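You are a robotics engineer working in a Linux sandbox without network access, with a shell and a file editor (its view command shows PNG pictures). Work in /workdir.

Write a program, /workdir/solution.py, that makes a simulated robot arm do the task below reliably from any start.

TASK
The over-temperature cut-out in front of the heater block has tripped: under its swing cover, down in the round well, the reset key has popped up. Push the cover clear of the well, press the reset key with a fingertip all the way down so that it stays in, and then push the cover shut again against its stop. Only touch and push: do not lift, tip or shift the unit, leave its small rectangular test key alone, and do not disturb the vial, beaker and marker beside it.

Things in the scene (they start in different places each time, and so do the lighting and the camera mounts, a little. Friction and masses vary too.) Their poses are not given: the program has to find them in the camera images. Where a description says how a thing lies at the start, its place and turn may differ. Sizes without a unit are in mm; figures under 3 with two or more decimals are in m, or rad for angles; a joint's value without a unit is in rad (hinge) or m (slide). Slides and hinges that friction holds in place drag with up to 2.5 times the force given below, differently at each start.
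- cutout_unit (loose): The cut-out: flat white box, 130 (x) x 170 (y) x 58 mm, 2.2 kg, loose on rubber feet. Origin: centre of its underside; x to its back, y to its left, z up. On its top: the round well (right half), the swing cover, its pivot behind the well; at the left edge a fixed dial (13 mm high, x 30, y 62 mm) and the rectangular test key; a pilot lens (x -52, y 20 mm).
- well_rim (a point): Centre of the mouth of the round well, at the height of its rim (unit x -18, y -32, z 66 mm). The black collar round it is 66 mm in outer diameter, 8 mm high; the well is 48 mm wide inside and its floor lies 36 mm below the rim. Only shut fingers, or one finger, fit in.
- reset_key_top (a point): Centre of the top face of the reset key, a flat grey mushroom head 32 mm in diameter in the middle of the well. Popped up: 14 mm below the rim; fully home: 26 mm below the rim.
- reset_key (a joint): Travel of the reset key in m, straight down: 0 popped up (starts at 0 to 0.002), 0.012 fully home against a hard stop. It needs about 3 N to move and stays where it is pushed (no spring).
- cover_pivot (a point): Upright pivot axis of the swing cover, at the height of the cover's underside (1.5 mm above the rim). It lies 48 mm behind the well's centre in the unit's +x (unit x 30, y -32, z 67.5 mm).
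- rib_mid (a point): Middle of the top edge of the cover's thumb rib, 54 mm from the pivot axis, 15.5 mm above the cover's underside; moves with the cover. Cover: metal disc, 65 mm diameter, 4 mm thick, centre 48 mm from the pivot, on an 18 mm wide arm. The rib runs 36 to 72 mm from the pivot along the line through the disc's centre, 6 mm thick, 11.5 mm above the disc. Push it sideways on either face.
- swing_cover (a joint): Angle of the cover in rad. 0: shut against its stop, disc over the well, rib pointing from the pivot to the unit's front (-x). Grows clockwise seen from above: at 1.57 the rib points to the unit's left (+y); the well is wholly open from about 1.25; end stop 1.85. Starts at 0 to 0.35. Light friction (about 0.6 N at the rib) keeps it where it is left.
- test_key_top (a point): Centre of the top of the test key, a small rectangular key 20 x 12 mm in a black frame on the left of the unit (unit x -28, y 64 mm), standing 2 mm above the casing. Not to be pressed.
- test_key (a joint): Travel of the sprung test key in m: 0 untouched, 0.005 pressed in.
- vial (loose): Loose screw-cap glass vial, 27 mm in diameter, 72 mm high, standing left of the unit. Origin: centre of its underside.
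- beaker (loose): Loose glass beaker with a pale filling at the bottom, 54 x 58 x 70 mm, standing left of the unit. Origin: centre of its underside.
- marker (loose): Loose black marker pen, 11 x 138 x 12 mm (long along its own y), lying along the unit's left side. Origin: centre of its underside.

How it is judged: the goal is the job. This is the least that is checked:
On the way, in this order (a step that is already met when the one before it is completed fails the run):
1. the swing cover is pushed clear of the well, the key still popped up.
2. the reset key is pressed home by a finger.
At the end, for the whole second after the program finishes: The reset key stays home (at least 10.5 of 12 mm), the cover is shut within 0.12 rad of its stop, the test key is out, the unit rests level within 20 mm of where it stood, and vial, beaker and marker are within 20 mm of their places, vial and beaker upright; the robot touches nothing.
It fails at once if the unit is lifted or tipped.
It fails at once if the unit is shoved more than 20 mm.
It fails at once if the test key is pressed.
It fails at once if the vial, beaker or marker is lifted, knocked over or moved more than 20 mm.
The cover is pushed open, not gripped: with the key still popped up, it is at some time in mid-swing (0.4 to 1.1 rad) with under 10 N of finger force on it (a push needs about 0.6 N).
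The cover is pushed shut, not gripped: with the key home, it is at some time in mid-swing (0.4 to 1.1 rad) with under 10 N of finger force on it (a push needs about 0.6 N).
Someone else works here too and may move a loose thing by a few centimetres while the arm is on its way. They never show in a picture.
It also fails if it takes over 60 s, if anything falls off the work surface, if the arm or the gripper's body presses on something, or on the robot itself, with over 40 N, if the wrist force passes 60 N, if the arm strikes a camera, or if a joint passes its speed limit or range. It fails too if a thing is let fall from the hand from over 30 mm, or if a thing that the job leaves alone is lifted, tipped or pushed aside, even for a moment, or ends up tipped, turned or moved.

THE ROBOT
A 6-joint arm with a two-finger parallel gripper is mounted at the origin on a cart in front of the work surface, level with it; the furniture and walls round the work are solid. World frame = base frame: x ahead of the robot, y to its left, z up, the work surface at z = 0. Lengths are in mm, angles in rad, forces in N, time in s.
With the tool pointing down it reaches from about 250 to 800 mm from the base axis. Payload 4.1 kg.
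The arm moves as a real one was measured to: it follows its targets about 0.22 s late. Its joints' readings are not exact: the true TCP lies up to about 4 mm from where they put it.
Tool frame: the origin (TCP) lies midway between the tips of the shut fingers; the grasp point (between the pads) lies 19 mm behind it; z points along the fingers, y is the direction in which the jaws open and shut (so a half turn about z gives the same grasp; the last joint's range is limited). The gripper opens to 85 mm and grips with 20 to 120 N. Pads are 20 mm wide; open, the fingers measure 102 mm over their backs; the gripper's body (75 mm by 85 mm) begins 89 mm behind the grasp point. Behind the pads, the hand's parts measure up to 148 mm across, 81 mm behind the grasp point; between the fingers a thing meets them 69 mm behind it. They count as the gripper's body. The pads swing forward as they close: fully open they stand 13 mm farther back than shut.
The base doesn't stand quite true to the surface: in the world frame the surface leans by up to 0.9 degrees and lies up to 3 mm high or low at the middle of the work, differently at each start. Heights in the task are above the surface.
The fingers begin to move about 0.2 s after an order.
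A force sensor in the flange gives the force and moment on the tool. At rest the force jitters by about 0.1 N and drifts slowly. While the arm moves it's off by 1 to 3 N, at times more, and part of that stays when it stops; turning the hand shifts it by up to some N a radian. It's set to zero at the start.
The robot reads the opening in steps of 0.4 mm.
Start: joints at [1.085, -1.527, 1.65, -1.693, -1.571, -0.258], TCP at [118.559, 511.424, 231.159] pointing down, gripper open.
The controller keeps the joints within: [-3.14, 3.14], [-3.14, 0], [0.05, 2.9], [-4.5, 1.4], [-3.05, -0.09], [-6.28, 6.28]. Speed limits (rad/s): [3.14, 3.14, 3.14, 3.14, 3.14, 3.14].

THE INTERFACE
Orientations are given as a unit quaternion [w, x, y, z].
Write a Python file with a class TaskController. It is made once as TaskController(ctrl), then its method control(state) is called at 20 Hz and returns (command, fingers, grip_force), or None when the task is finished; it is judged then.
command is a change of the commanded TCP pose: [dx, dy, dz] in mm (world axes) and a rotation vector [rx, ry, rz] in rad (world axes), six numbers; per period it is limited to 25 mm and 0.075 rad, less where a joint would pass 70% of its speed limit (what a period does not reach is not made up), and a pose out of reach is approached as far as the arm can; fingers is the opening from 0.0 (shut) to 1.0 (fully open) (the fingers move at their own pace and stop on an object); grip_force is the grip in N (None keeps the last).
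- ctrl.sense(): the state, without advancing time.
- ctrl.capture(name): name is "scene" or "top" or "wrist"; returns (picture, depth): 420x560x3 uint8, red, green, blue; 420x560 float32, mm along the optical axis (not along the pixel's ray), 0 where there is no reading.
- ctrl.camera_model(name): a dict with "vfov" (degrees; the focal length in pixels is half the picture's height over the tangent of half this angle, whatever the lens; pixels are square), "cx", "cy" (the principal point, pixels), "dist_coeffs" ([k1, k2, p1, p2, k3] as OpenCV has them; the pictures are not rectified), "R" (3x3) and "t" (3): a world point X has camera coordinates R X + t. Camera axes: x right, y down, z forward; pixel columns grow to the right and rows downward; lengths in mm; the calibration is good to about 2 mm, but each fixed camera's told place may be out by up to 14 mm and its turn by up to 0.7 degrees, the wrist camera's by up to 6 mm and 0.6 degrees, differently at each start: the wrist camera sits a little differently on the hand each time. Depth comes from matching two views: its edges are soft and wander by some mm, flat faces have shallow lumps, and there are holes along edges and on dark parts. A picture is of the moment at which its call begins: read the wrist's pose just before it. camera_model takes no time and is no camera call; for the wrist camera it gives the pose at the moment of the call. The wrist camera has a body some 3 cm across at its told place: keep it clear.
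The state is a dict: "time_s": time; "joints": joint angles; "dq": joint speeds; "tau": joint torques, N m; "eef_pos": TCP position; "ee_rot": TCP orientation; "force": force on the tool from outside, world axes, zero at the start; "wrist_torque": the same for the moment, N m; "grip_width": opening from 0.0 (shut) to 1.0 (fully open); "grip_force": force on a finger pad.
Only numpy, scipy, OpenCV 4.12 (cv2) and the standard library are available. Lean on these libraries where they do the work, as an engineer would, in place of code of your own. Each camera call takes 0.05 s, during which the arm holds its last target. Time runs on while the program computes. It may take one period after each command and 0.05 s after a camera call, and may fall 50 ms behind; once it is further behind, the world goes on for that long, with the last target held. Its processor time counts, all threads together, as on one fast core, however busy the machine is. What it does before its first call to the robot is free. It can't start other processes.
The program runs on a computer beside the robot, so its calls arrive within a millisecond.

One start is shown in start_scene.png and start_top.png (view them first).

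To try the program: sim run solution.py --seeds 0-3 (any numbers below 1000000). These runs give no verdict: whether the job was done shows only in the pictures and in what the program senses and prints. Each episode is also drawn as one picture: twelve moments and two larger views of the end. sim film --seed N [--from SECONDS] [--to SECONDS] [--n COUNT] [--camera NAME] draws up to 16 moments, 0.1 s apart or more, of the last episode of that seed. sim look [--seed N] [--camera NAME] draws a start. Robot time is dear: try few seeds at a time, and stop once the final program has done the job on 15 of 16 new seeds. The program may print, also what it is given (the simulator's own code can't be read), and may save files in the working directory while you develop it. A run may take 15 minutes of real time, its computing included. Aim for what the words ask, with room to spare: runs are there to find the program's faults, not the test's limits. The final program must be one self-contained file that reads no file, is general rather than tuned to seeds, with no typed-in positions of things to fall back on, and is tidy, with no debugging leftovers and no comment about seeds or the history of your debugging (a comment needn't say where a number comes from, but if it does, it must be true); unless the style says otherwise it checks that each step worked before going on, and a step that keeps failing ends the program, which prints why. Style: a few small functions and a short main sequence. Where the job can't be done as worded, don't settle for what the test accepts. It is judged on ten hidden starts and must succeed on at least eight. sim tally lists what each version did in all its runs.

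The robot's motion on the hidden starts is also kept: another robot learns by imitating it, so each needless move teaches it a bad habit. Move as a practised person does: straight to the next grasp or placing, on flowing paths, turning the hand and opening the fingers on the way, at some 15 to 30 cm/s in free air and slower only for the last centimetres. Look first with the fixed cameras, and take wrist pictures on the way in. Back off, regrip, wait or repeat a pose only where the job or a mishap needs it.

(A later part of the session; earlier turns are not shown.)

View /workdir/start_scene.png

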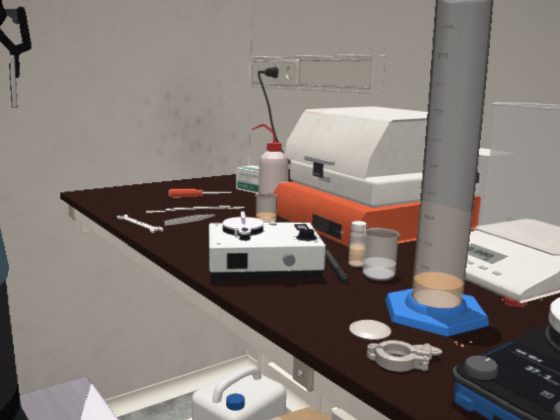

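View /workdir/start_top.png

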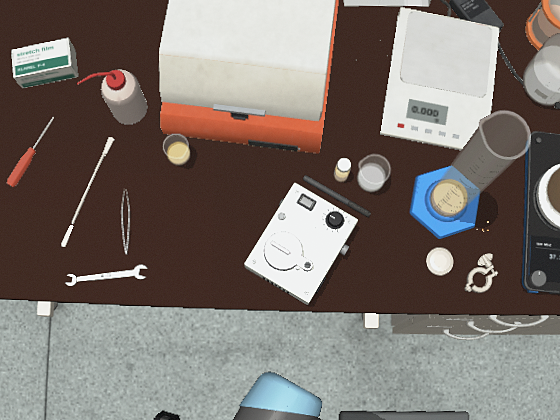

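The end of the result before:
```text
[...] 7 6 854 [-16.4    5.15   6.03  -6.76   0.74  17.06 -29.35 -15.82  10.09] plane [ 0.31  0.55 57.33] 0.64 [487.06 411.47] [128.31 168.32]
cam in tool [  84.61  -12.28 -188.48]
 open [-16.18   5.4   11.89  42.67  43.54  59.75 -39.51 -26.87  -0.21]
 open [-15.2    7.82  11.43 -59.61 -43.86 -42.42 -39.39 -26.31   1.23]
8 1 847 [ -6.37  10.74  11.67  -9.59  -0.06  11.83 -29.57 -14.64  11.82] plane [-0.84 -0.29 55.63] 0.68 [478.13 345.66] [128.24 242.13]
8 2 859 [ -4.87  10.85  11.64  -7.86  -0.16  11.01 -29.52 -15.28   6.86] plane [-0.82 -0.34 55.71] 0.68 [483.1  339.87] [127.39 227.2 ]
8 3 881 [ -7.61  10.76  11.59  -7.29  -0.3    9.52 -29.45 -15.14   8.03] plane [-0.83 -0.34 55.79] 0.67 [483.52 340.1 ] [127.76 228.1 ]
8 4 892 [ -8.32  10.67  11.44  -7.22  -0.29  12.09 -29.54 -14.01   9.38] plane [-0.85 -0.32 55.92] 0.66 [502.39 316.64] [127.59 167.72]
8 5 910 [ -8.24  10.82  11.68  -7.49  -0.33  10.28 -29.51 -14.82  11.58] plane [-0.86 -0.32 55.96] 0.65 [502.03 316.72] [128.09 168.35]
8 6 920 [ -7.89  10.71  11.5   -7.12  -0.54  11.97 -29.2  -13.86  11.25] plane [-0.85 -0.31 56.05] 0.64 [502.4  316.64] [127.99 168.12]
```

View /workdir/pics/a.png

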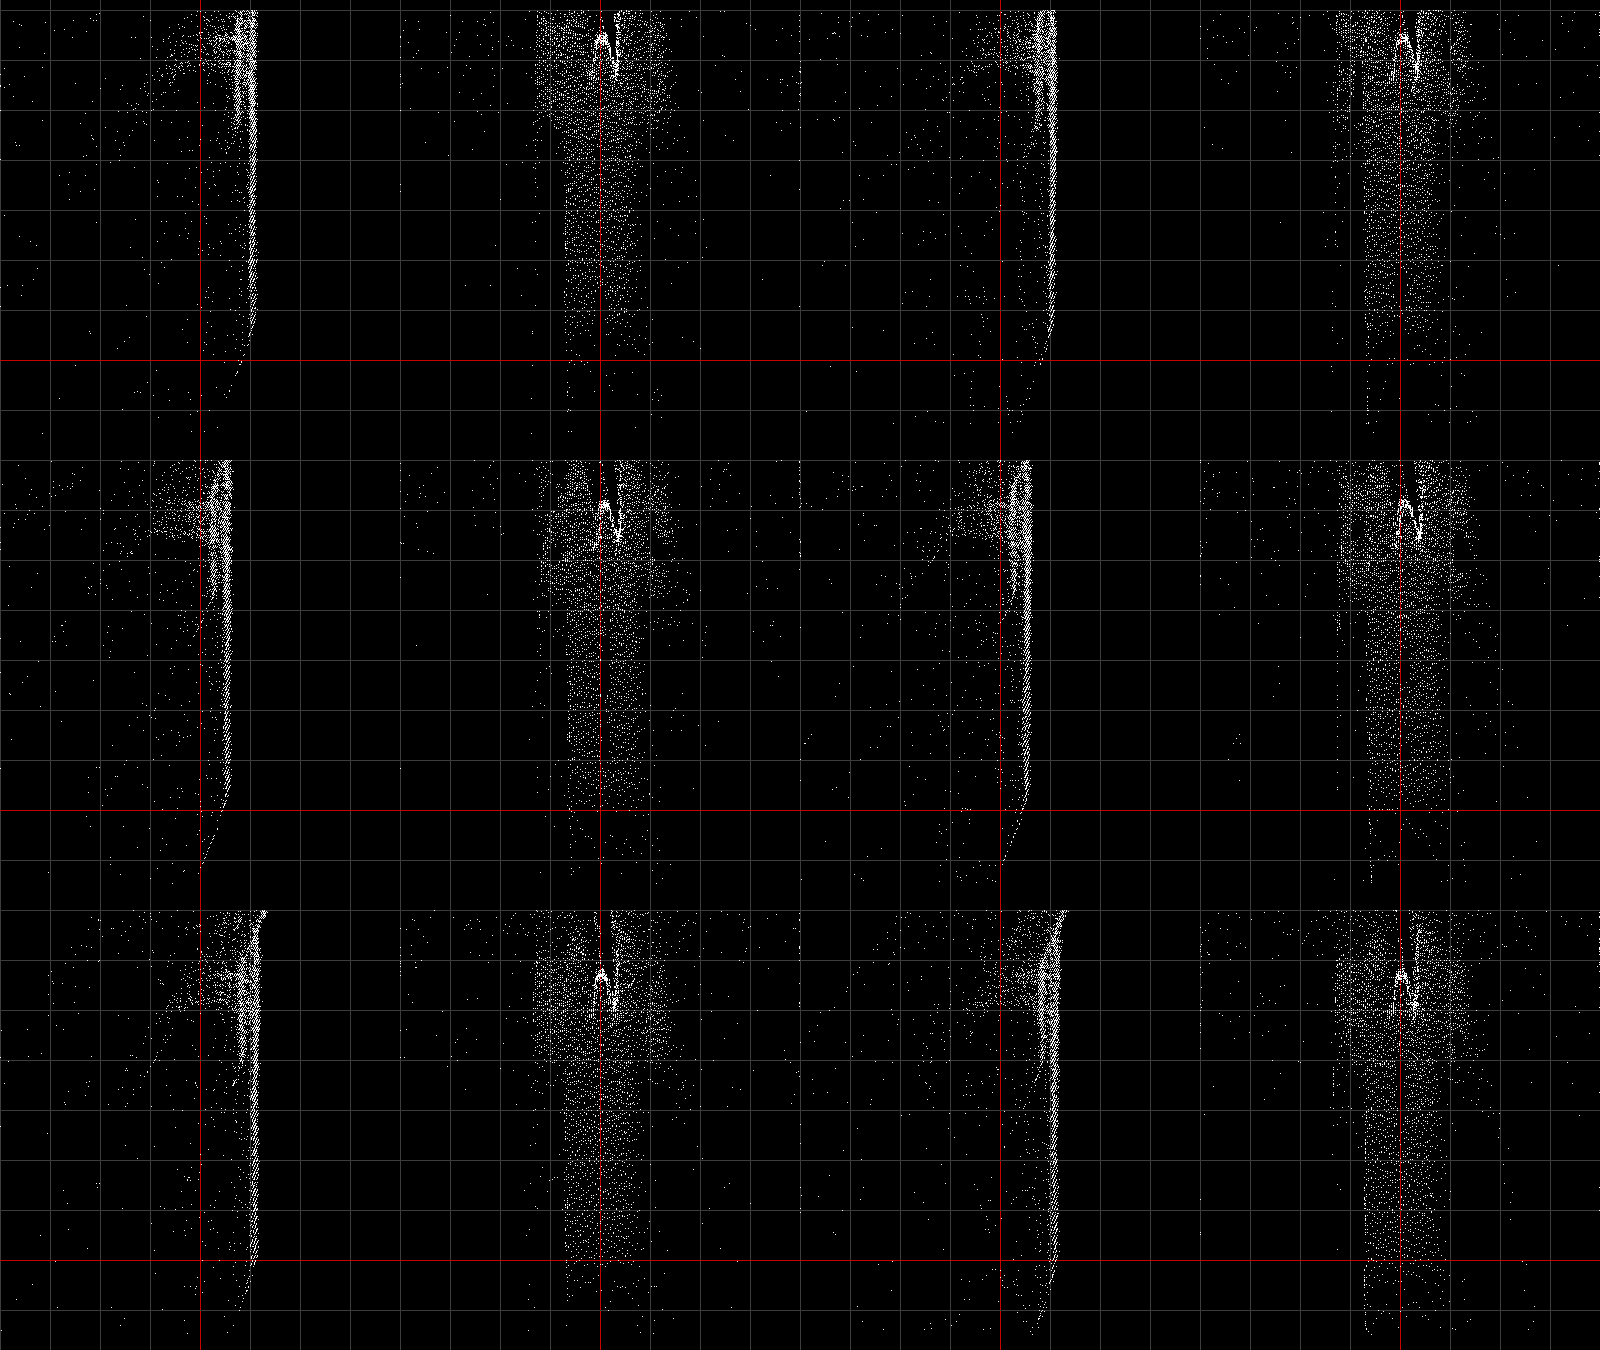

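```bash
cd /workdir; for s in $(seq 10 39); do sim look --seed $s --camera top >/dev/null; done; python3 -c "
import cv2,numpy as np
I=[cv2.imread(f'pics/look_{s}.png') for s in range(10,40)];print(I[0].shape)
I=[cv2.resize(i,(560,420))[70:320,130:500] for i in I]
cv2.imwrite('pics/a.png',np.vstack([np.hstack(I[r*5:r*5+5]) for r in range(6)]))"; rm pics/look_*
```

View /workdir/pics/a.png

```text
(420, 560, 3)
[ WARN:0@0.144] global loadsave.cpp:275 findDecoder imread_('pics/look_35.png'): can't open/read file: check file path/integrity
[ WARN:0@0.144] global loadsave.cpp:275 findDecoder imread_('pics/look_36.png'): can't open/read file: check file path/integrity
[ WARN:0@0.144] global loadsave.cpp:275 findDecoder imread_('pics/look_37.png'): can't open/read file: check file path/integrity
[ WARN:0@0.144] global loadsave.cpp:275 findDecoder imread_('pics/look_38.png'): can't open/read file: check file path/integrity
[ WARN:0@0.144] global loadsave.cpp:275 findDecoder imread_('pics/look_39.png'): can't open/read file: check file path/integrity
Traceback (most recent call last):
  File "<string>", line 4, in <module>
    I=[cv2.resize(i,(560,420))[70:320,130:500] for i in I]
       ~~~~~~~~~~^^^^^^^^^^^^^
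cv2.error: OpenCV(4.12.0) /io/opencv/modules/imgproc/src/resize.cpp:4208: error: (-215:Assertion failed) !ssize.empty() in function 'resize'
```

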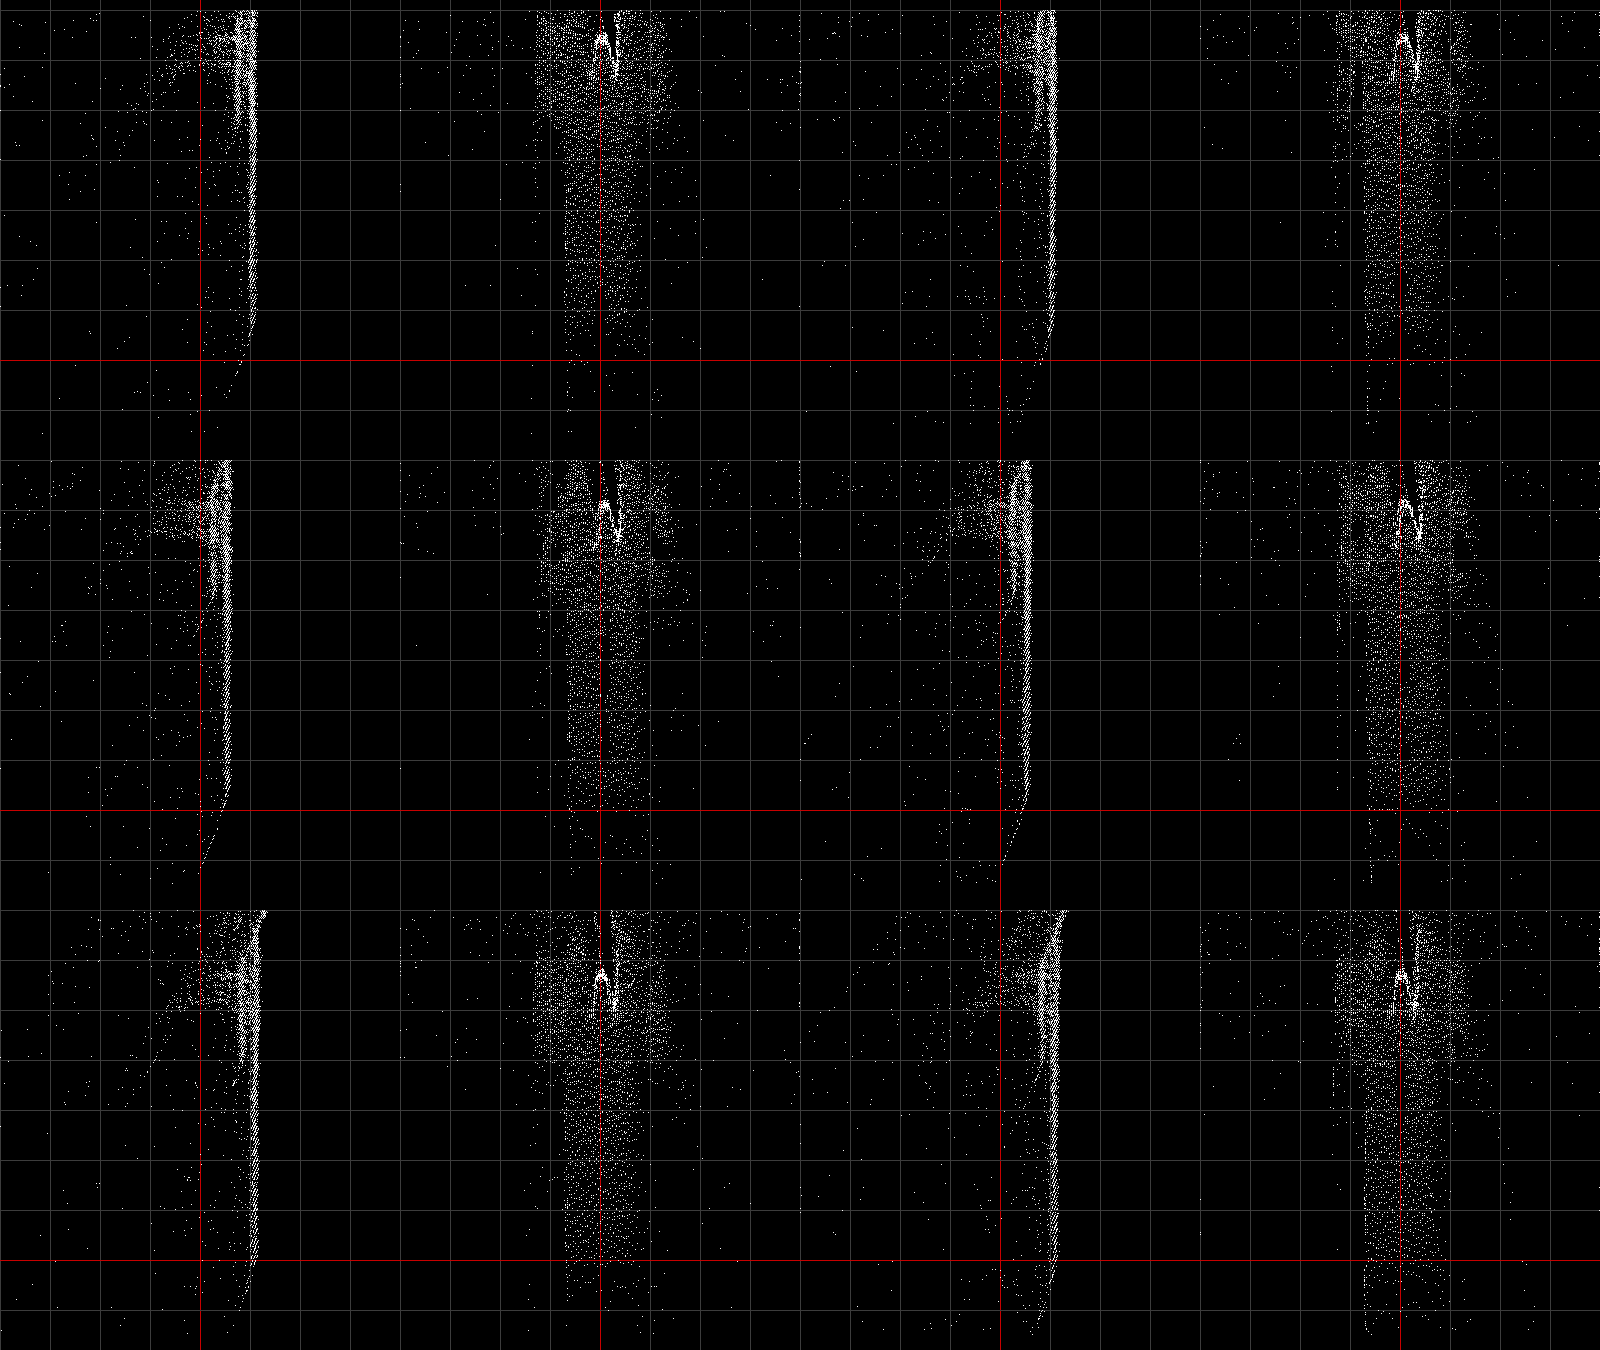

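```bash
cd /workdir; for s in $(seq 10 34); do sim look --seed $s --camera top | sed 's/picture: //'; done > l.txt; python3 -c "
import cv2,numpy as np
I=[cv2.imread(f.strip()) for f in open('l.txt')]
I=[i[70:320,130:500] for i in I]
cv2.imwrite('pics/a.png',np.vstack([np.hstack(I[r*5:r*5+5]) for r in range(5)]))"; tail -2 l.txt
```

View /workdir/pics/a.png

```text
/workdir/pics/look_58.png
/workdir/pics/look_59.png
```

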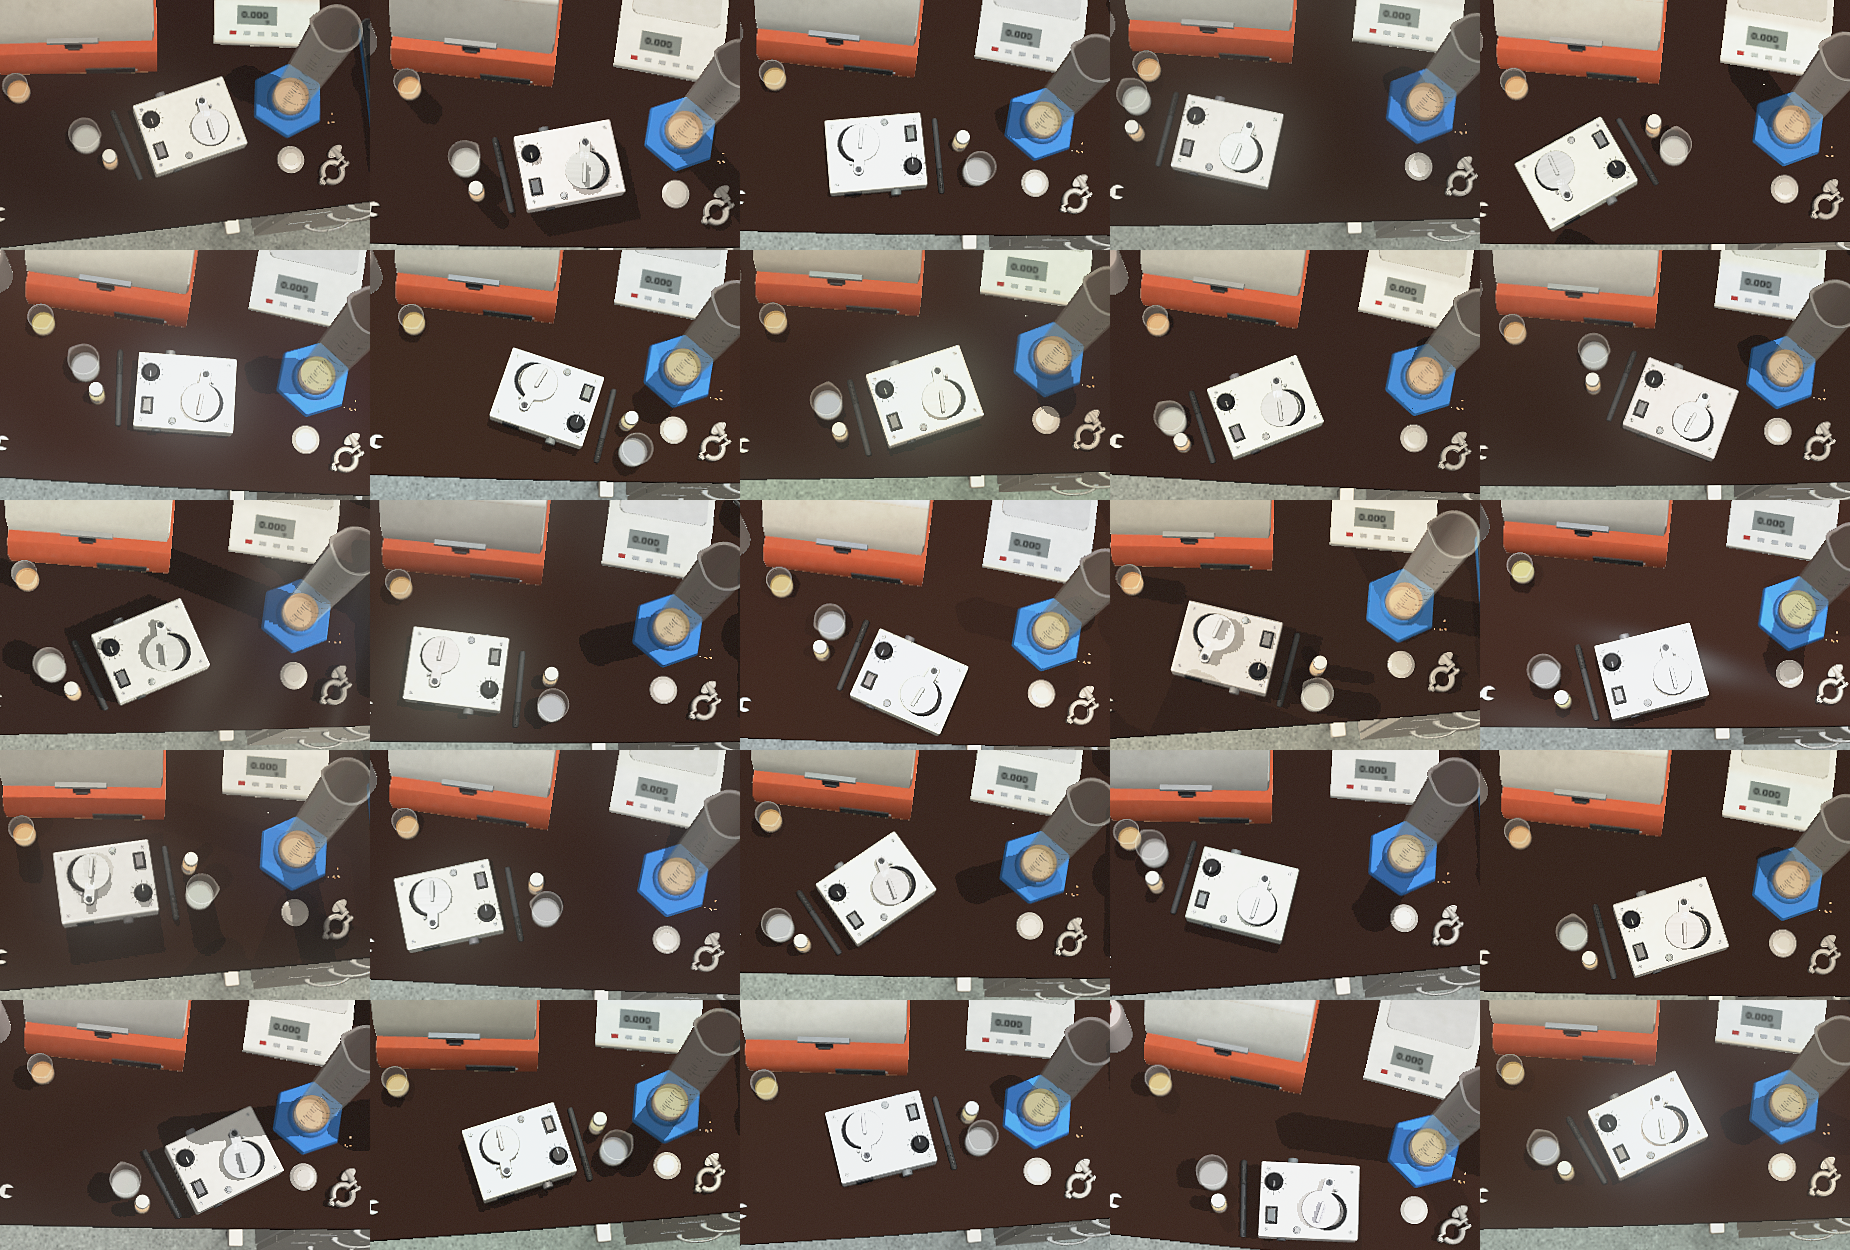

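```bash
cd /workdir; rm -f pics/look_* l.txt; cat > solution.py <<'E'
"""Reset the cut-out: swing its cover open, press the key home, swing the cover shut.

All of it is done with the tips of the shut fingers. The top camera finds the unit; wrist
depth pictures, corrected by the fingertips seen in them, refine it and check the cover.
Lengths are in mm, angles in rad, forces in N. Routes are given in the unit's frame.
"""
from collections import deque
from dataclasses import dataclass

import cv2
import numpy as np
from scipy.optimize import least_squares
from scipy.spatial.transform import Rotation

# The unit, in its own frame.
HALF_SIZE = np.array([65.0, 85.0])
WELL = np.array([-18.0, -32.0])
PIVOT = np.array([30.0, -32.0])
CASING_Z, RIM_Z, DISC_Z, RIB_Z, KEY_UP_Z, KEY_HOME_Z = 58.0, 66.0, 71.5, 83.0, 52.0, 40.0
WELL_RADIUS, DISC_RADIUS, DISC_ARM = 24.0, 32.5, 48.0
RIB_MID, RIB_HALF = 54.0, np.array([18.0, 3.0])

# The hand and its motion.
FINGER_HALF = np.array([10.0, 7.5])     # the shut fingertips, along tool x and y
LEAN = 0.2                              # keeps the wrist back from tall things behind the unit
TIP_DROP = FINGER_HALF[1] * np.sin(LEAN)  # lowest edge of the leaning fingertips, below the TCP
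PUSH_Z, HOVER_Z = 76.5, 97.0            # fingertips beside the rib, and clear above it
OPENING, SHUTTING = 1, -1
OPEN_ANGLE, WELL_CLEAR, SHUT_ENOUGH = 1.5, 1.3, 0.06
KEY_STOP_FORCE, COVER_STOP_FORCE, BUMP_FORCE = 13.0, 3.5, 12.0
FAST, NEAR, PUSH, CREEP = 250.0, 150.0, 90.0, 6.0   # mm/s
PERIOD, MAX_STEP, ACCELERATION, GRIP_FORCE = 0.05, 24.0, 900.0, 20.0
SMOOTHING = np.hanning(8)[1:-1] / np.hanning(8).sum()
LEAD = 0.09                             # s of the arm's lag that the commands make up for
TRIES = 3


class Failure(Exception):
    """The job cannot go on."""


# ---------------------------------------------------------------- geometry

@dataclass
class Frame:
    rotation: np.ndarray
    origin: np.ndarray

    def to_world(self, points):
        return points @ self.rotation.T + self.origin

    def to_local(self, points):
        return (points - self.origin) @ self.rotation

    def shifted(self, x=0.0, y=0.0, z=0.0, yaw=0.0):
        return Frame(self.rotation @ about_z(yaw), self.to_world(np.array([x, y, z])))


def about_z(angle):
    return Rotation.from_rotvec([0.0, 0.0, angle]).as_matrix()


def tool_frame(state):
    return Frame(Rotation.from_quat(state["ee_rot"], scalar_first=True).as_matrix(),
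                 state["eef_pos"])


def cover_axes(angle):
    """Directions along the rib and across it (the way it opens), in the unit's xy."""
    cos, sin = np.cos(angle), np.sin(angle)
    return np.array([-cos, sin]), np.array([sin, cos])


def outside_casing(points):
    """Distance of unit-frame points from the casing's outline, negative inside."""
    return np.maximum(abs(points[..., 0]) - HALF_SIZE[0], abs(points[..., 1]) - HALF_SIZE[1])


# ---------------------------------------------------------------- vision

class Camera:
    def __init__(self, ctrl, name, shape=(420, 560)):
        self.ctrl, self.name = ctrl, name
        model = ctrl.camera_model(name)
        focal = shape[0] / 2 / np.tan(np.radians(model["vfov"]) / 2)
        matrix = np.array([[focal, 0, model["cx"]], [0, focal, model["cy"]], [0, 0, 1]])
        xy, _ = cv2.initInverseRectificationMap(matrix, np.asarray(model["dist_coeffs"]), None,
                                                np.eye(3), shape[::-1], cv2.CV_32FC2)
        self.rays = np.dstack([xy, np.ones(shape)])

    def cloud(self):
        """World point of every pixel (NaN without a reading), and the camera's place."""
        model = self.ctrl.camera_model(self.name)
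        _, depth = self.ctrl.capture(self.name)
        depth = np.where(depth > 0, depth, np.nan)
        place = -model["t"] @ model["R"]
        return (self.rays * depth[..., None]) @ model["R"] + place, place


def grow(mask, size):
    return cv2.dilate(mask.astype(np.uint8), np.ones((size, size), np.uint8)) > 0


def match_outline(points, around, reach, yaws, cell=4.0, border=12.0):
    """Best place for a casing-sized plateau near a frame, and its score (1 is perfect)."""
    local = around.to_local(points)
    local = local[(abs(local[:, 0]) < reach) & (abs(local[:, 1]) < reach)]
    size = int(2 * reach / cell) + 1
    index = np.rint((local[:, :2] + reach) / cell).astype(int).clip(0, size - 1)
    votes = np.where((local[:, 2] > CASING_Z - 18) & (local[:, 2] < RIB_Z + 12), 1.0, -1.0)
    plateau = np.sign(np.bincount(index[:, 0] * size + index[:, 1], votes, size * size))
    plateau = plateau.reshape(size, size).astype(np.float32)
    half = int(np.hypot(*(HALF_SIZE + border)) / cell)
    grid = np.moveaxis(np.mgrid[-half:half + 1, -half:half + 1], 0, -1) * cell
    found = []
    for yaw in yaws:
        gap = outside_casing(grid @ about_z(yaw)[:2, :2])
        template = np.select([gap < 0, gap < border], [1.0, -2.0]).astype(np.float32)
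        scores = cv2.matchTemplate(plateau, template, cv2.TM_CCORR) / abs(template).sum()
        _, score, _, (column, row) = cv2.minMaxLoc(scores)
        found.append((score, (row + half) * cell - reach, (column + half) * cell - reach, yaw))
    score, x, y, yaw = max(found)
    return around.shifted(x, y, yaw=yaw), score


def fit_top_face(points, unit):
    """The frame raised and tilted to fit the casing's top."""
    local = unit.to_local(points)
    local = local[(outside_casing(local) < -6) & (np.hypot(*(local[:, :2] - WELL).T) > 38)]
    terms, rise = np.c_[local[:, :2], np.ones(len(local))], local[:, 2] - CASING_Z
    plane = np.array([0.0, 0.0, np.percentile(rise, 35)])
    for tolerance in (5.0, 3.0, 2.0):
        flat = abs(terms @ plane - rise) < tolerance
        plane = np.linalg.lstsq(terms[flat], rise[flat], rcond=None)[0]
    tilt = Rotation.from_rotvec([plane[1], -plane[0], 0.0]).as_matrix()
    top = unit.shifted(z=CASING_Z + plane[2])
    return Frame(top.rotation @ tilt, top.origin).shifted(z=-CASING_Z)


def fit_edges(cloud, unit):
    """The frame slid and turned to fit the casing's edges; None if too few of them show."""
    height = (cloud - unit.origin) @ unit.rotation[:, 2] - CASING_Z
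    top = abs(height) < 5
    edge = unit.to_local(cloud[top & grow(~top, 3) & grow(height < -15, 7)])
    edge = edge[abs(outside_casing(edge)) < 9, :2]
    fit = least_squares(lambda p: outside_casing((edge - p[:2]) @ about_z(p[2])[:2, :2]),
                        np.zeros(3), loss="cauchy", x_scale=[1, 1, 0.01], ftol=1e-4)
    on_side = abs(abs((edge - fit.x[:2]) @ about_z(fit.x[2])[:2, :2]) - HALF_SIZE) < 2
    if on_side.sum(axis=0).min() < 40:
        return None
    return unit.shifted(*fit.x[:2], yaw=fit.x[2])


def fit_cover(points, unit):
    """The cover's angle that best explains the heights round the pivot, and its misfit."""
    local = unit.to_local(points)
    radius = np.hypot(*(local[:, :2] - PIVOT).T)
    local = local[(radius > 15) & (radius < 85) & (outside_casing(local) < -3)]
    local = local[::len(local) // 2500 + 1].astype(np.float32)
    from_well = np.hypot(*(local[:, :2] - WELL).T)
    bare = np.select([from_well < WELL_RADIUS, from_well < DISC_RADIUS],
                     [KEY_UP_Z, RIM_Z], CASING_Z)
    angles = np.arange(-0.15, 1.9, 0.0125)
    along, across = (((local[:, :2] - PIVOT) @ axis).T for axis in cover_axes(angles))
    on_rib = (abs(along - RIB_MID) < RIB_HALF[0]) & (abs(across) < RIB_HALF[1])
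    on_disc = (along - DISC_ARM) ** 2 + across ** 2 < DISC_RADIUS ** 2
    errors = [np.minimum(abs(local[:, 2] - z), 10) for z in (RIB_Z, DISC_Z, bare)]
    misfit = np.where(on_rib, errors[0], np.where(on_disc, errors[1], errors[2])).mean(axis=1)
    return angles[misfit.argmin()], misfit.min()


def readings(cloud):
    points = cloud[::2, ::2].reshape(-1, 3)
    return points[np.isfinite(points[:, 2])]


def find_unit(cloud):
    """The unit's frame and the cover's angle in a view of the whole bench, or None."""
    points = readings(cloud)
    bench = Frame(np.eye(3), np.median(points[abs(points[:, 2]) < 40], axis=0))
    unit, score = match_outline(points, bench, 480.0, np.radians(np.arange(0, 180, 5)), cell=5.0)
    if score < 0.6:
        return None
    unit = fit_top_face(points, unit)
    ways = [(way, *fit_cover(points, way)) for way in (unit, unit.shifted(yaw=np.pi))]
    return min(ways, key=lambda way: way[2])[:2]


def track_unit(cloud, unit):
    """The unit's frame and the cover's angle in a close view near a known frame, or None."""
    points = readings(cloud)
    unit, score = match_outline(points, unit, 210.0, np.radians(np.arange(-24, 25, 4)))
    if score < 0.35:
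        return None
    unit = fit_edges(cloud, fit_top_face(points, unit))
    if unit is None:
        return None
    angle, misfit = fit_cover(points, unit)
    return (unit, angle) if misfit < 3.0 else None


def see_fingertips(cloud, camera):
    """Where a tool-frame wrist cloud shows the TCP: the camera's mounting error."""
    near = cloud[(abs(cloud[..., 1]) < 20) & (abs(cloud[..., 0]) < 45) & (cloud[..., 2] > -30)
                 & (cloud[..., 2] < 25)]
    face_x = np.median(near[near[:, 2] < -10, 0])
    rays = near - camera
    face = camera + rays * ((face_x - camera[0]) / rays[:, :1])
    face = face[face[:, 2] > -22]
    middle = np.percentile(face[:, 1], [3, 97]).mean()
    lengthwise = face[abs(face[:, 1] - middle) < 5, 2]
    end = np.percentile(lengthwise, 90)
    end += (end + 22) * 0.125
    return np.array([face_x - FINGER_HALF[0], middle, end])


# ---------------------------------------------------------------- motion

class Arm:
    """Follows a guide point that runs along straight legs, with the corners rounded off."""

    def __init__(self, state):
        self.state = state
        self.commanded = np.array(state["eef_pos"], float)
        self.trail = deque([self.commanded] * (len(SMOOTHING) + 1), len(SMOOTHING) + 1)
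        self.speed = 0.0
        self.clock = state["time_s"]
        tool = tool_frame(state)
        away = np.sign(tool.rotation[:, 1] @ [1.0, 0.0, 0.0])
        self.turn = -away * LEAN * tool.rotation[:, 0]
        self.rotation = Rotation.from_rotvec(self.turn).as_matrix() @ tool.rotation
        self.turn_shares = deque(np.hanning(26) / np.hanning(26).sum())

    @property
    def guide(self):
        return self.trail[-1]

    def send(self):
        """One control period; returns the number of periods that went by."""
        trail = np.array(self.trail)
        now, before = SMOOTHING @ trail[1:], SMOOTHING @ trail[:-1]
        step = now + (now - before) * LEAD / PERIOD - self.commanded
        step *= MAX_STEP / max(np.linalg.norm(step), MAX_STEP)
        self.commanded = self.commanded + step
        turn = self.turn * (self.turn_shares.popleft() if self.turn_shares else 0.0)
        self.clock = self.state["time_s"]
        self.state = yield np.r_[step, turn], 0.0, GRIP_FORCE

    def follow(self, legs, stop):
        """Run along (goal, speed) legs, a goal being a function. True if stop() cut it short."""
        legs = deque(legs)
        while legs:
            point, left = self.guide, PERIOD
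            while legs and left > 0:
                goal, speed = legs[0][0](), legs[0][1]
                self.speed = min(speed, self.speed + ACCELERATION * left)
                needed = np.linalg.norm(goal - point) / self.speed
                if needed <= left:
                    legs.popleft()
                point = point + (goal - point) * left / max(needed, left)
                left -= needed
            self.trail.append(point)
            yield from self.send()
            if stop():
                return True
        return False
E
cat > t.py <<'E'
from solution import *
import pickle,time
np.set_printoptions(suppress=True,precision=2,linewidth=160)
class C:
    def __init__(s,p,z,m):s.p,s.z,s.m=p,z,m
    def camera_model(s,n):return s.m
    def capture(s,n):return s.p,s.z
def show(r):
    if r is None: return 'None'
    u,a=r;return f"{u.origin} yaw {np.degrees(np.arctan2(u.rotation[1,0],u.rotation[0,0])):.1f} n {u.rotation[:2,2]*57} ang {a:.3f}"
if __name__=='__main__':
  for k in range(6):
    d=pickle.load(open(f'data/g{k}.pkl','rb'));c=Camera(C(*d['top']),'top');t=time.process_time();r=find_unit(c.cloud()[0]);print(show(r),time.process_time()-t)
  for k in (6,7,8):
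    d=pickle.load(open(f'data/w{k}.pkl','rb'));r=find_unit(Camera(C(*d['top']),'top').cloud()[0]);print(show(r))
    for p,z,m,st in d['shots'][1:]:
        c=Camera(C(p,z,m),'w');t=time.process_time();P,pl=c.cloud();T=tool_frame(st);L=T.to_local(P);e=see_fingertips(L,T.to_local(pl))
        P[grow(L[...,2]<0,7)]=np.nan
        t1=time.process_time();q=track_unit(P,r[0]);print('   ',e,show(q),round(t1-t,3),round(time.process_time()-t1,3))
E
OMP_NUM_THREADS=1 OPENBLAS_NUM_THREADS=1 python3 t.py
```

```text
[501.12 422.5   18.48] yaw -155.0 n [-0.27 -0.51] ang 0.425 0.03543207300000001
[515.41 327.95  -0.13] yaw -150.0 n [-0.38  0.92] ang -0.100 0.026924300999999984
[550.74 330.67 -16.56] yaw 5.0 n [ 0.86 -0.04] ang 0.038 0.027100318999999984
[552.51 251.98   3.76] yaw 20.0 n [ 0.7  -0.27] ang 0.250 0.026383060000000014
[495.91 315.24  -4.47] yaw 35.0 n [0.35 0.37] ang 0.425 0.02657763099999999
[497.83 432.94 -12.3 ] yaw 175.0 n [ 0.46 -0.22] ang 0.225 0.02884093099999996
[515.41 327.95  -0.13] yaw -150.0 n [-0.38  0.92] ang -0.100
    [ 0.32 -0.   -4.13] [506.65 341.71  -0.18] yaw -149.0 n [-0.51 -0.14] ang 0.075 0.01 0.026
    [ 0.37 -0.14 -4.26] [506.49 341.7   -0.01] yaw -148.8 n [-0.46 -0.1 ] ang 0.063 0.006 0.023
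    [ 0.41 -0.08 -2.87] [506.87 341.92   0.  ] yaw -148.8 n [-0.5 -0.1] ang 0.075 0.009 0.02
    [ 0.29 -0.19 -3.3 ] [507.05 342.19   0.11] yaw -148.8 n [-0.5  -0.11] ang 0.075 0.008 0.02
    [ 0.24  0.06 -2.41] [507.17 342.22   0.07] yaw -148.8 n [-0.49 -0.11] ang 0.075 0.007 0.026
    [ 0.31  0.2  -4.09] [507.37 342.33   0.18] yaw -148.9 n [-0.49 -0.11] ang 0.075 0.008 0.022
[501.12 422.5   18.48] yaw -155.0 n [-0.27 -0.51] ang 0.425
    [-4.67  1.22 -1.03] None 0.008 0.01
    [-4.69  1.06  0.5 ] None 0.007 0.01
    [-4.84  1.09  0.88] None 0.007 0.011
    [-4.85  1.3   0.33] None 0.008 0.01
    [-4.74  1.15  0.62] None 0.008 0.011
    [-4.8   1.04  0.78] None 0.008 0.011
[495.91 315.24  -4.47] yaw 35.0 n [0.35 0.37] ang 0.425
    [0.79 0.06 3.87] [500.86 314.35  -2.22] yaw 38.4 n [0.87 0.26] ang 0.350 0.008 0.021
    [ 0.91 -0.08  1.94] [500.92 314.02  -2.09] yaw 38.4 n [0.85 0.27] ang 0.363 0.008 0.022
    [ 0.76 -0.02  3.95] [500.97 314.31  -2.01] yaw 38.5 n [0.86 0.28] ang 0.350 0.01 0.02
    [ 0.71 -0.2   4.09] [501.11 314.62  -1.89] yaw 38.6 n [0.89 0.25] ang 0.350 0.008 0.021
    [ 0.86 -0.17  5.28] [501.19 314.71  -1.82] yaw 38.4 n [0.9  0.29] ang 0.350 0.009 0.023
    [ 0.74 -0.25  5.62] [501.34 314.9   -1.76] yaw 38.5 n [0.86 0.24] ang 0.338 0.007 0.024
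```

```bash
cd /workdir; python3 - <<'E'
s=open('solution.py').read()
s=s[:s.index('class Arm:')]
s=s.replace('''    return min(ways, key=lambda way: way[2])[:2]
''','''    unit, angle, _ = min(ways, key=lambda way: way[2])
    yaw = np.arctan2(unit.rotation[1, 0], unit.rotation[0, 0])
    return Frame(about_z(yaw), unit.origin * [1, 1, 0]), np.clip(angle, 0.0, None)
''')
s=s.replace('''class Failure(Exception):
    """The job cannot go on."""''','''class Mishap(Exception):
    """A step did not work."""''')
s+='''class Arm:
    """Follows a guide point that runs along straight legs, with the corners rounded off."""

    def __init__(self, ctrl):
        self.ctrl = ctrl
        state = ctrl.sense()
        self.commanded = np.array(state["eef_pos"], float)
        self.clock = state["time_s"]
        self.halt()
        upright = tool_frame(state).rotation
        self.turn = -np.sign(upright[0, 1]) * LEAN * upright[:, 0]
        self.turn_shares = deque(np.hanning(24) / np.hanning(24).sum())
        self.rotation = Rotation.from_rotvec(self.turn).as_matrix() @ upright

    @property
    def position(self):
        return self.ctrl.sense()["eef_pos"]

    @property
    def force(self):
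        return self.ctrl.sense()["force"]

    def halt(self):
        """Drop the motion still under way."""
        self.trail = deque([self.position] * (len(SMOOTHING) + 1), len(SMOOTHING) + 1)
        self.speed = 0.0

    def advance(self, legs):
        """Move the guide on by one period, dropping the legs that it finishes."""
        point, left = self.trail[-1], PERIOD
        while legs and left > 0:
            goal, speed = legs[0][0](), legs[0][1]
            self.speed = min(speed, self.speed + ACCELERATION * left)
            needed = np.linalg.norm(goal - point) / self.speed
            if needed <= left:
                legs.popleft()
            point = point + (goal - point) * left / max(needed, left)
            left -= needed
        self.trail.append(point)

    def tick(self, legs):
        """Send one command, making up for periods that went on taking a picture."""
        now = self.ctrl.sense()["time_s"]
        turn = np.zeros(3)
        for _ in range(np.clip(round((now - self.clock) / PERIOD), 1, 2)):
            self.advance(legs)
            turn += self.turn * (self.turn_shares.popleft() if self.turn_shares else 0.0)
        self.clock = now
        trail = np.array(self.trail)
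        target, before = SMOOTHING @ trail[1:], SMOOTHING @ trail[:-1]
        step = target + (target - before) * LEAD / PERIOD - self.commanded
        step *= MAX_STEP / max(np.linalg.norm(step), MAX_STEP)
        self.commanded += step
        yield np.r_[step, turn], 0.0, GRIP_FORCE

    def follow(self, legs, stop):
        """Run along (goal function, speed) legs. True if stop() cut the run short."""
        legs = deque(legs)
        while legs:
            yield from self.tick(legs)
            if stop():
                self.halt()
                return True
        return False

    def settle(self, periods, stop=lambda: False):
        """Let the arm catch up with the guide. True if stop() cut that short."""
        for _ in range(periods):
            yield from self.tick(deque())
            if stop():
                self.halt()
                return True
        return False


# ---------------------------------------------------------------- the job

class TaskController:
    def __init__(self, ctrl):
        self.ctrl = ctrl
        self.top, self.wrist = Camera(ctrl, "top"), Camera(ctrl, "wrist")
        self.arm = self.unit = self.angle = None
        self.tip_sightings = []
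        self.looked_at = self.seen_at = -np.inf
        self.commands = self.job()

    def control(self, state):
        return next(self.commands, None)

    def job(self):
        try:
            self.survey()
            self.arm = Arm(self.ctrl)
            for step in (self.open_cover, self.press_key, self.shut_cover):
                yield from self.persist(step)
            print("Done: the key is home and the cover is shut.")
        except Mishap as mishap:
            print(f"Giving up: {mishap}.")

    def persist(self, step):
        """Run a step; after a mishap rise clear of the unit and try it again."""
        for _ in range(TRIES):
            try:
                return (yield from step())
            except Mishap as mishap:
                print(f"{step.__name__}: {mishap}.")
                yield from self.rise(HOVER_Z + 30)
                yield from self.arm.settle(6)
                self.look()
        raise Mishap(f"{step.__name__} failed {TRIES} times")

    # ---- seeing

    def survey(self):
        for _ in range(TRIES):
            found = find_unit(self.top.cloud()[0])
            if found:
                self.unit, self.angle = found
                return
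        raise Mishap("the top camera does not show the unit")

    def wrist_cloud(self):
        """A wrist picture's points without the hand, placed relative to the fingertips."""
        tool = tool_frame(self.ctrl.sense())
        cloud, camera = self.wrist.cloud()
        local = tool.to_local(cloud)
        if tool.origin[2] > RIB_Z + 35 or not self.tip_sightings:
            self.tip_sightings.append(see_fingertips(local, tool.to_local(camera)))
        error = np.mean(self.tip_sightings, axis=0)
        local -= error
        fingers = (local[..., 2] < 3) & (abs(local[..., 0]) < 16) & (abs(local[..., 1]) < 12)
        cloud[grow(fingers | (local[..., 2] < -35), 7)] = np.nan
        return cloud - tool.rotation @ error

    def look(self):
        """Update the unit's place and the cover's angle. False if the view does not show them."""
        self.looked_at = self.ctrl.sense()["time_s"]
        found = track_unit(self.wrist_cloud(), self.unit)
        if found:
            (self.unit, self.angle), self.seen_at = found, self.looked_at
        return bool(found)

    def glance(self):
        """Look now and then on the way in, once the fingers are shut and the unit is near."""
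        state = self.ctrl.sense()
        near = np.linalg.norm((state["eef_pos"] - self.unit.origin)[:2]) < 220
        if near and state["grip_width"] < 0.02 and state["time_s"] > self.looked_at + 0.17:
            self.look()

    def check_cover(self):
        """The cover's angle in a fresh picture."""
        self.angle, misfit = fit_cover(readings(self.wrist_cloud()), self.unit)
        if misfit > 3.0:
            raise Mishap("the cover is not where it should be")
        return self.angle

    # ---- places

    def beside_rib(self, angle, way, gap, z):
        """TCP place from which to push the rib, at this angle, the given way."""
        along, across = cover_axes(angle)
        push = self.unit.rotation[:, :2] @ (way * across)
        corners = np.array([[x, y, back] for x in (-1, 1) for y in (-1, 1) for back in (-1, 0)])
        corners = corners * [*FINGER_HALF, RIB_Z - PUSH_Z] @ self.arm.rotation.T
        stand_off = RIB_HALF[1] + (corners @ push).max() + gap
        return self.unit.to_world(np.r_[PIVOT + RIB_MID * along - way * stand_off * across, z])

    def over_well(self, z):
        """TCP place that keeps the leaning fingers in the middle of the well."""
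        lean = self.arm.rotation[:, 2] * [1, 1, 0] * (RIM_Z - KEY_HOME_Z) / 2
        return self.unit.to_world(np.r_[WELL, z]) + lean

    def arc(self, end, way, speed):
        """Legs that push the rib round from where it is to the end angle."""
        angles = np.linspace(self.angle, end, int(abs(end - self.angle) / 0.1) + 2)
        return [(partial(self.beside_rib, a, way, 0.0, PUSH_Z), speed) for a in angles]

    def height(self):
        return self.unit.to_local(self.arm.position)[2]

    # ---- moves

    def move(self, legs, meanwhile=lambda: None):
        """A move that should meet no more than the cover's drag."""
        def bumped():
            meanwhile()
            return np.linalg.norm(self.arm.force) > BUMP_FORCE
        if (yield from self.arm.follow(legs, bumped)):
            raise Mishap("bumped into something")

    def feel(self, legs, direction, force, rest):
        """Push along the legs until something pushes back. False if nothing does."""
        def resisted():
            return (rest - self.arm.force) @ direction > force
        return ((yield from self.arm.follow(legs, resisted))
                or (yield from self.arm.settle(5, resisted)))

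    def rise(self, z, speed=NEAR):
        goal = self.arm.trail[-1].copy()
        goal[2] = max(goal[2], self.unit.origin[2] + z)
        yield from self.arm.follow([(lambda: goal, speed)], lambda: False)

    def fly_in(self):
        """Swoop down to above the rib, looking on the way."""
        start = self.arm.position

        def on_swoop(share):
            end = self.beside_rib(self.angle, OPENING, RIB_GAP, HOVER_Z + 15)
            corner = np.r_[end[:2], max(end[2], 0.75 * start[2])]
            return (1 - share) ** 2 * start + 2 * share * (1 - share) * corner + share ** 2 * end
        legs = [(partial(on_swoop, share), FAST if share < 0.8 else NEAR)
                for share in np.linspace(0.1, 1.0, 10)]
        yield from self.move(legs, self.glance)

    def lower_beside_rib(self, way):
        place = partial(self.beside_rib, self.angle, way, RIB_GAP)
        yield from self.move([(partial(place, HOVER_Z), NEAR), (partial(place, PUSH_Z), PUSH)])

    # ---- steps

    def open_cover(self):
        yield from self.fly_in()
        if not self.look():
            raise Mishap("the wrist camera does not show the unit")
        yield from self.lower_beside_rib(OPENING)
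        yield from self.move(self.arc(OPEN_ANGLE, OPENING, PUSH))
        yield from self.arm.settle(2)
        yield from self.move([(partial(self.over_well, PUSH_Z), NEAR)])
        if self.check_cover() < WELL_CLEAR:
            raise Mishap(f"the cover is only open to {self.angle:.2f} rad")
        print(f"Cover open to {self.angle:.2f} rad.")

    def press_key(self):
        yield from self.move([(partial(self.over_well, max(self.height(), PUSH_Z)), NEAR),
                              (partial(self.over_well, KEY_UP_Z + TIP_DROP + 4), PUSH)])
        home = KEY_HOME_Z + TIP_DROP
        legs = [(partial(self.over_well, home + 3), 25.0), (partial(self.over_well, home - 5), CREEP)]
        stopped = yield from self.feel(legs, np.array([0, 0, -1]), KEY_STOP_FORCE, self.arm.force)
        short = self.height() - home
        if not stopped or short > 4:
            raise Mishap(f"the key's stop was not felt where it should be ({short:+.1f} mm)")
        print(f"Key's stop felt {short:+.1f} mm from where it was expected.")

    def shut_cover(self):
        yield from self.rise(DISC_Z + 8)
        if self.height() < RIB_Z:
            yield from self.move([(partial(self.beside_rib, self.angle, OPENING, 12, HOVER_Z), NEAR)])
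        yield from self.lower_beside_rib(SHUTTING)
        yield from self.move(self.arc(0.1, SHUTTING, PUSH))
        legs = [(partial(self.beside_rib, -0.08, SHUTTING, 0.0, PUSH_Z), 10.0)]
        direction = self.unit.rotation[:, 1] * SHUTTING
        yield from self.feel(legs, direction, COVER_STOP_FORCE, self.arm.force)
        yield from self.move([(partial(self.beside_rib, 0.0, SHUTTING, 3.0, PUSH_Z + 5), PUSH),
                              (partial(self.beside_rib, 0.0, SHUTTING, 12.0, HOVER_Z + 25), NEAR)])
        yield from self.arm.settle(5)
        if self.check_cover() > SHUT_ENOUGH:
            raise Mishap(f"the cover is still open by {self.angle:.2f} rad")
        print(f"Cover shut to {self.angle:.2f} rad.")
'''
s=s.replace("from dataclasses import dataclass\n","from dataclasses import dataclass\nfrom functools import partial\n")
s=s.replace("OPENING, SHUTTING = 1, -1","RIB_GAP = 7.0                           # left between fingers and rib on the way down\nOPENING, SHUTTING = 1, -1")
open('solution.py','w').write(s)
E
cat > devtail.py <<'E'

import pickle as _pk, time as _tm
_Base=TaskController
class _Rec:
    def __init__(s,c): s.c=c; s.shots=[]
    def sense(s): return s.c.sense()
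    def camera_model(s,n): return s.c.camera_model(n)
    def capture(s,n):
        st=s.c.sense(); m=s.c.camera_model(n); p,z=s.c.capture(n); s.shots.append((n,p,z,m,st)); return p,z
class TaskController(_Base):
    def __init__(s,c):
        s.rec=_Rec(c); super().__init__(s.rec); s.log=[]
    def look(s):
        r=super().look(); u=s.unit
        print(f"  look t={s.looked_at:.2f} z={s.arm.position[2]:.0f} {r} {u.origin.round(1)} yaw {np.degrees(np.arctan2(u.rotation[1,0],u.rotation[0,0])):.1f} a {s.angle:.2f} tip {s.tip_sightings[-1].round(1)}")
        return r
    def control(s,st):
        r=super().control(st)
        s.log.append((st,s.arm.commanded.copy(),s.unit.rotation,s.unit.origin,s.angle))
        if r is None:
            name=f"/workdir/data/r_{int(s.log[0][3][0])}_{int(s.log[0][3][1])}.pkl"; print(name)
            _pk.dump(dict(log=s.log,shots=s.rec.shots),open(name,'wb'))
        return r
E
cat solution.py devtail.py > dev.py; python3 t.py | tail -22; sim run dev.py --seeds 3
```

```text
[497.83 432.94  -0.  ] yaw 175.0 n [0. 0.] ang 0.225 0.02921150100000003
[515.41 327.95  -0.  ] yaw -150.0 n [ 0. -0.] ang 0.000
    [ 0.32 -0.   -4.13] [506.65 341.71  -0.19] yaw -149.0 n [-0.51 -0.14] ang 0.063 0.009 0.027
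    [ 0.37 -0.14 -4.26] [506.48 341.7   -0.01] yaw -148.8 n [-0.46 -0.11] ang 0.063 0.008 0.022
    [ 0.41 -0.08 -2.87] [506.87 341.93   0.  ] yaw -148.8 n [-0.5  -0.11] ang 0.075 0.007 0.022
    [ 0.29 -0.19 -3.3 ] [507.05 342.2    0.11] yaw -148.8 n [-0.5  -0.11] ang 0.075 0.011 0.023
    [ 0.24  0.06 -2.41] [507.16 342.23   0.07] yaw -148.8 n [-0.48 -0.11] ang 0.075 0.008 0.024
    [ 0.31  0.2  -4.09] [507.36 342.34   0.18] yaw -148.9 n [-0.49 -0.12] ang 0.075 0.008 0.023
[501.12 422.5    0.  ] yaw -155.0 n [ 0. -0.] ang 0.425
    [-4.67  1.22 -1.03] [487.39 409.73  -1.03] yaw -154.0 n [-0.38 -0.52] ang 0.325 0.008 0.02
    [-4.69  1.06  0.5 ] [487.54 409.74  -0.98] yaw -153.6 n [-0.45 -0.54] ang 0.313 0.007 0.023
    [-4.84  1.09  0.88] [487.18 409.97  -0.92] yaw -153.8 n [-0.45 -0.54] ang 0.325 0.008 0.021
    [-4.85  1.3   0.33] [487.43 410.12  -0.83] yaw -153.9 n [-0.38 -0.52] ang 0.313 0.01 0.023
    [-4.74  1.15  0.62] [487.1  410.29  -0.79] yaw -153.9 n [-0.39 -0.51] ang 0.325 0.015 0.026
    [-4.8   1.04  0.78] [487.19 410.36  -0.67] yaw -153.8 n [-0.4  -0.52] ang 0.325 0.01 0.024
[495.91 315.24  -0.  ] yaw 35.0 n [0. 0.] ang 0.425
    [0.79 0.06 3.87] [500.86 314.35  -2.22] yaw 38.4 n [0.87 0.26] ang 0.350 0.01 0.025
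    [ 0.91 -0.08  1.94] [500.9  314.01  -2.09] yaw 38.4 n [0.85 0.27] ang 0.363 0.008 0.029
    [ 0.76 -0.02  3.95] [500.96 314.31  -2.01] yaw 38.5 n [0.86 0.27] ang 0.363 0.012 0.026
    [ 0.71 -0.2   4.09] [501.11 314.62  -1.89] yaw 38.6 n [0.89 0.25] ang 0.350 0.008 0.027
    [ 0.86 -0.17  5.28] [501.19 314.72  -1.83] yaw 38.4 n [0.89 0.27] ang 0.350 0.015 0.027
    [ 0.74 -0.25  5.62] [501.33 314.92  -1.76] yaw 38.5 n [0.88 0.2 ] ang 0.350 0.01 0.026
seed 3: ran (10.9 s, 0.1 s of it while the program computed)
  peaks (forces smoothed over 0.04 s; joint_speed as a share of its limit): {'wrist_N': 19.62, 'joint_speed': 0.13}
  printed:
      look t=1.40 z=192 True [508.2 343.3  -5.5] yaw -148.6 a 0.13 tip [ 0.4 -0.  -4.2]
      look t=1.60 z=180 True [504.6 344.9  -4.3] yaw -149.6 a 0.18 tip [ 0.3 -0.3 -2.5]
      look t=1.80 z=164 True [504.6 343.6  -3.6] yaw -149.2 a 0.15 tip [ 0.3  0.2 -2.6]
      look t=2.00 z=145 True [505.8 342.7  -2.9] yaw -148.7 a 0.11 tip [ 0.2 -0.2 -2.2]
      look t=2.15 z=132 True [506.5 342.4  -2.7] yaw -148.7 a 0.11 tip [ 0.3 -0.3 -2.7]
    Cover open to 1.44 rad.
    Key's stop felt -0.0 mm from where it was expected.
    Cover shut to 0.01 rad.
    Done: the key is home and the cover is shut.
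    /workdir/data/r_516_333.pkl
seed 3 drawn, picture: /workdir/pics/film_10_3.png
1 run
```

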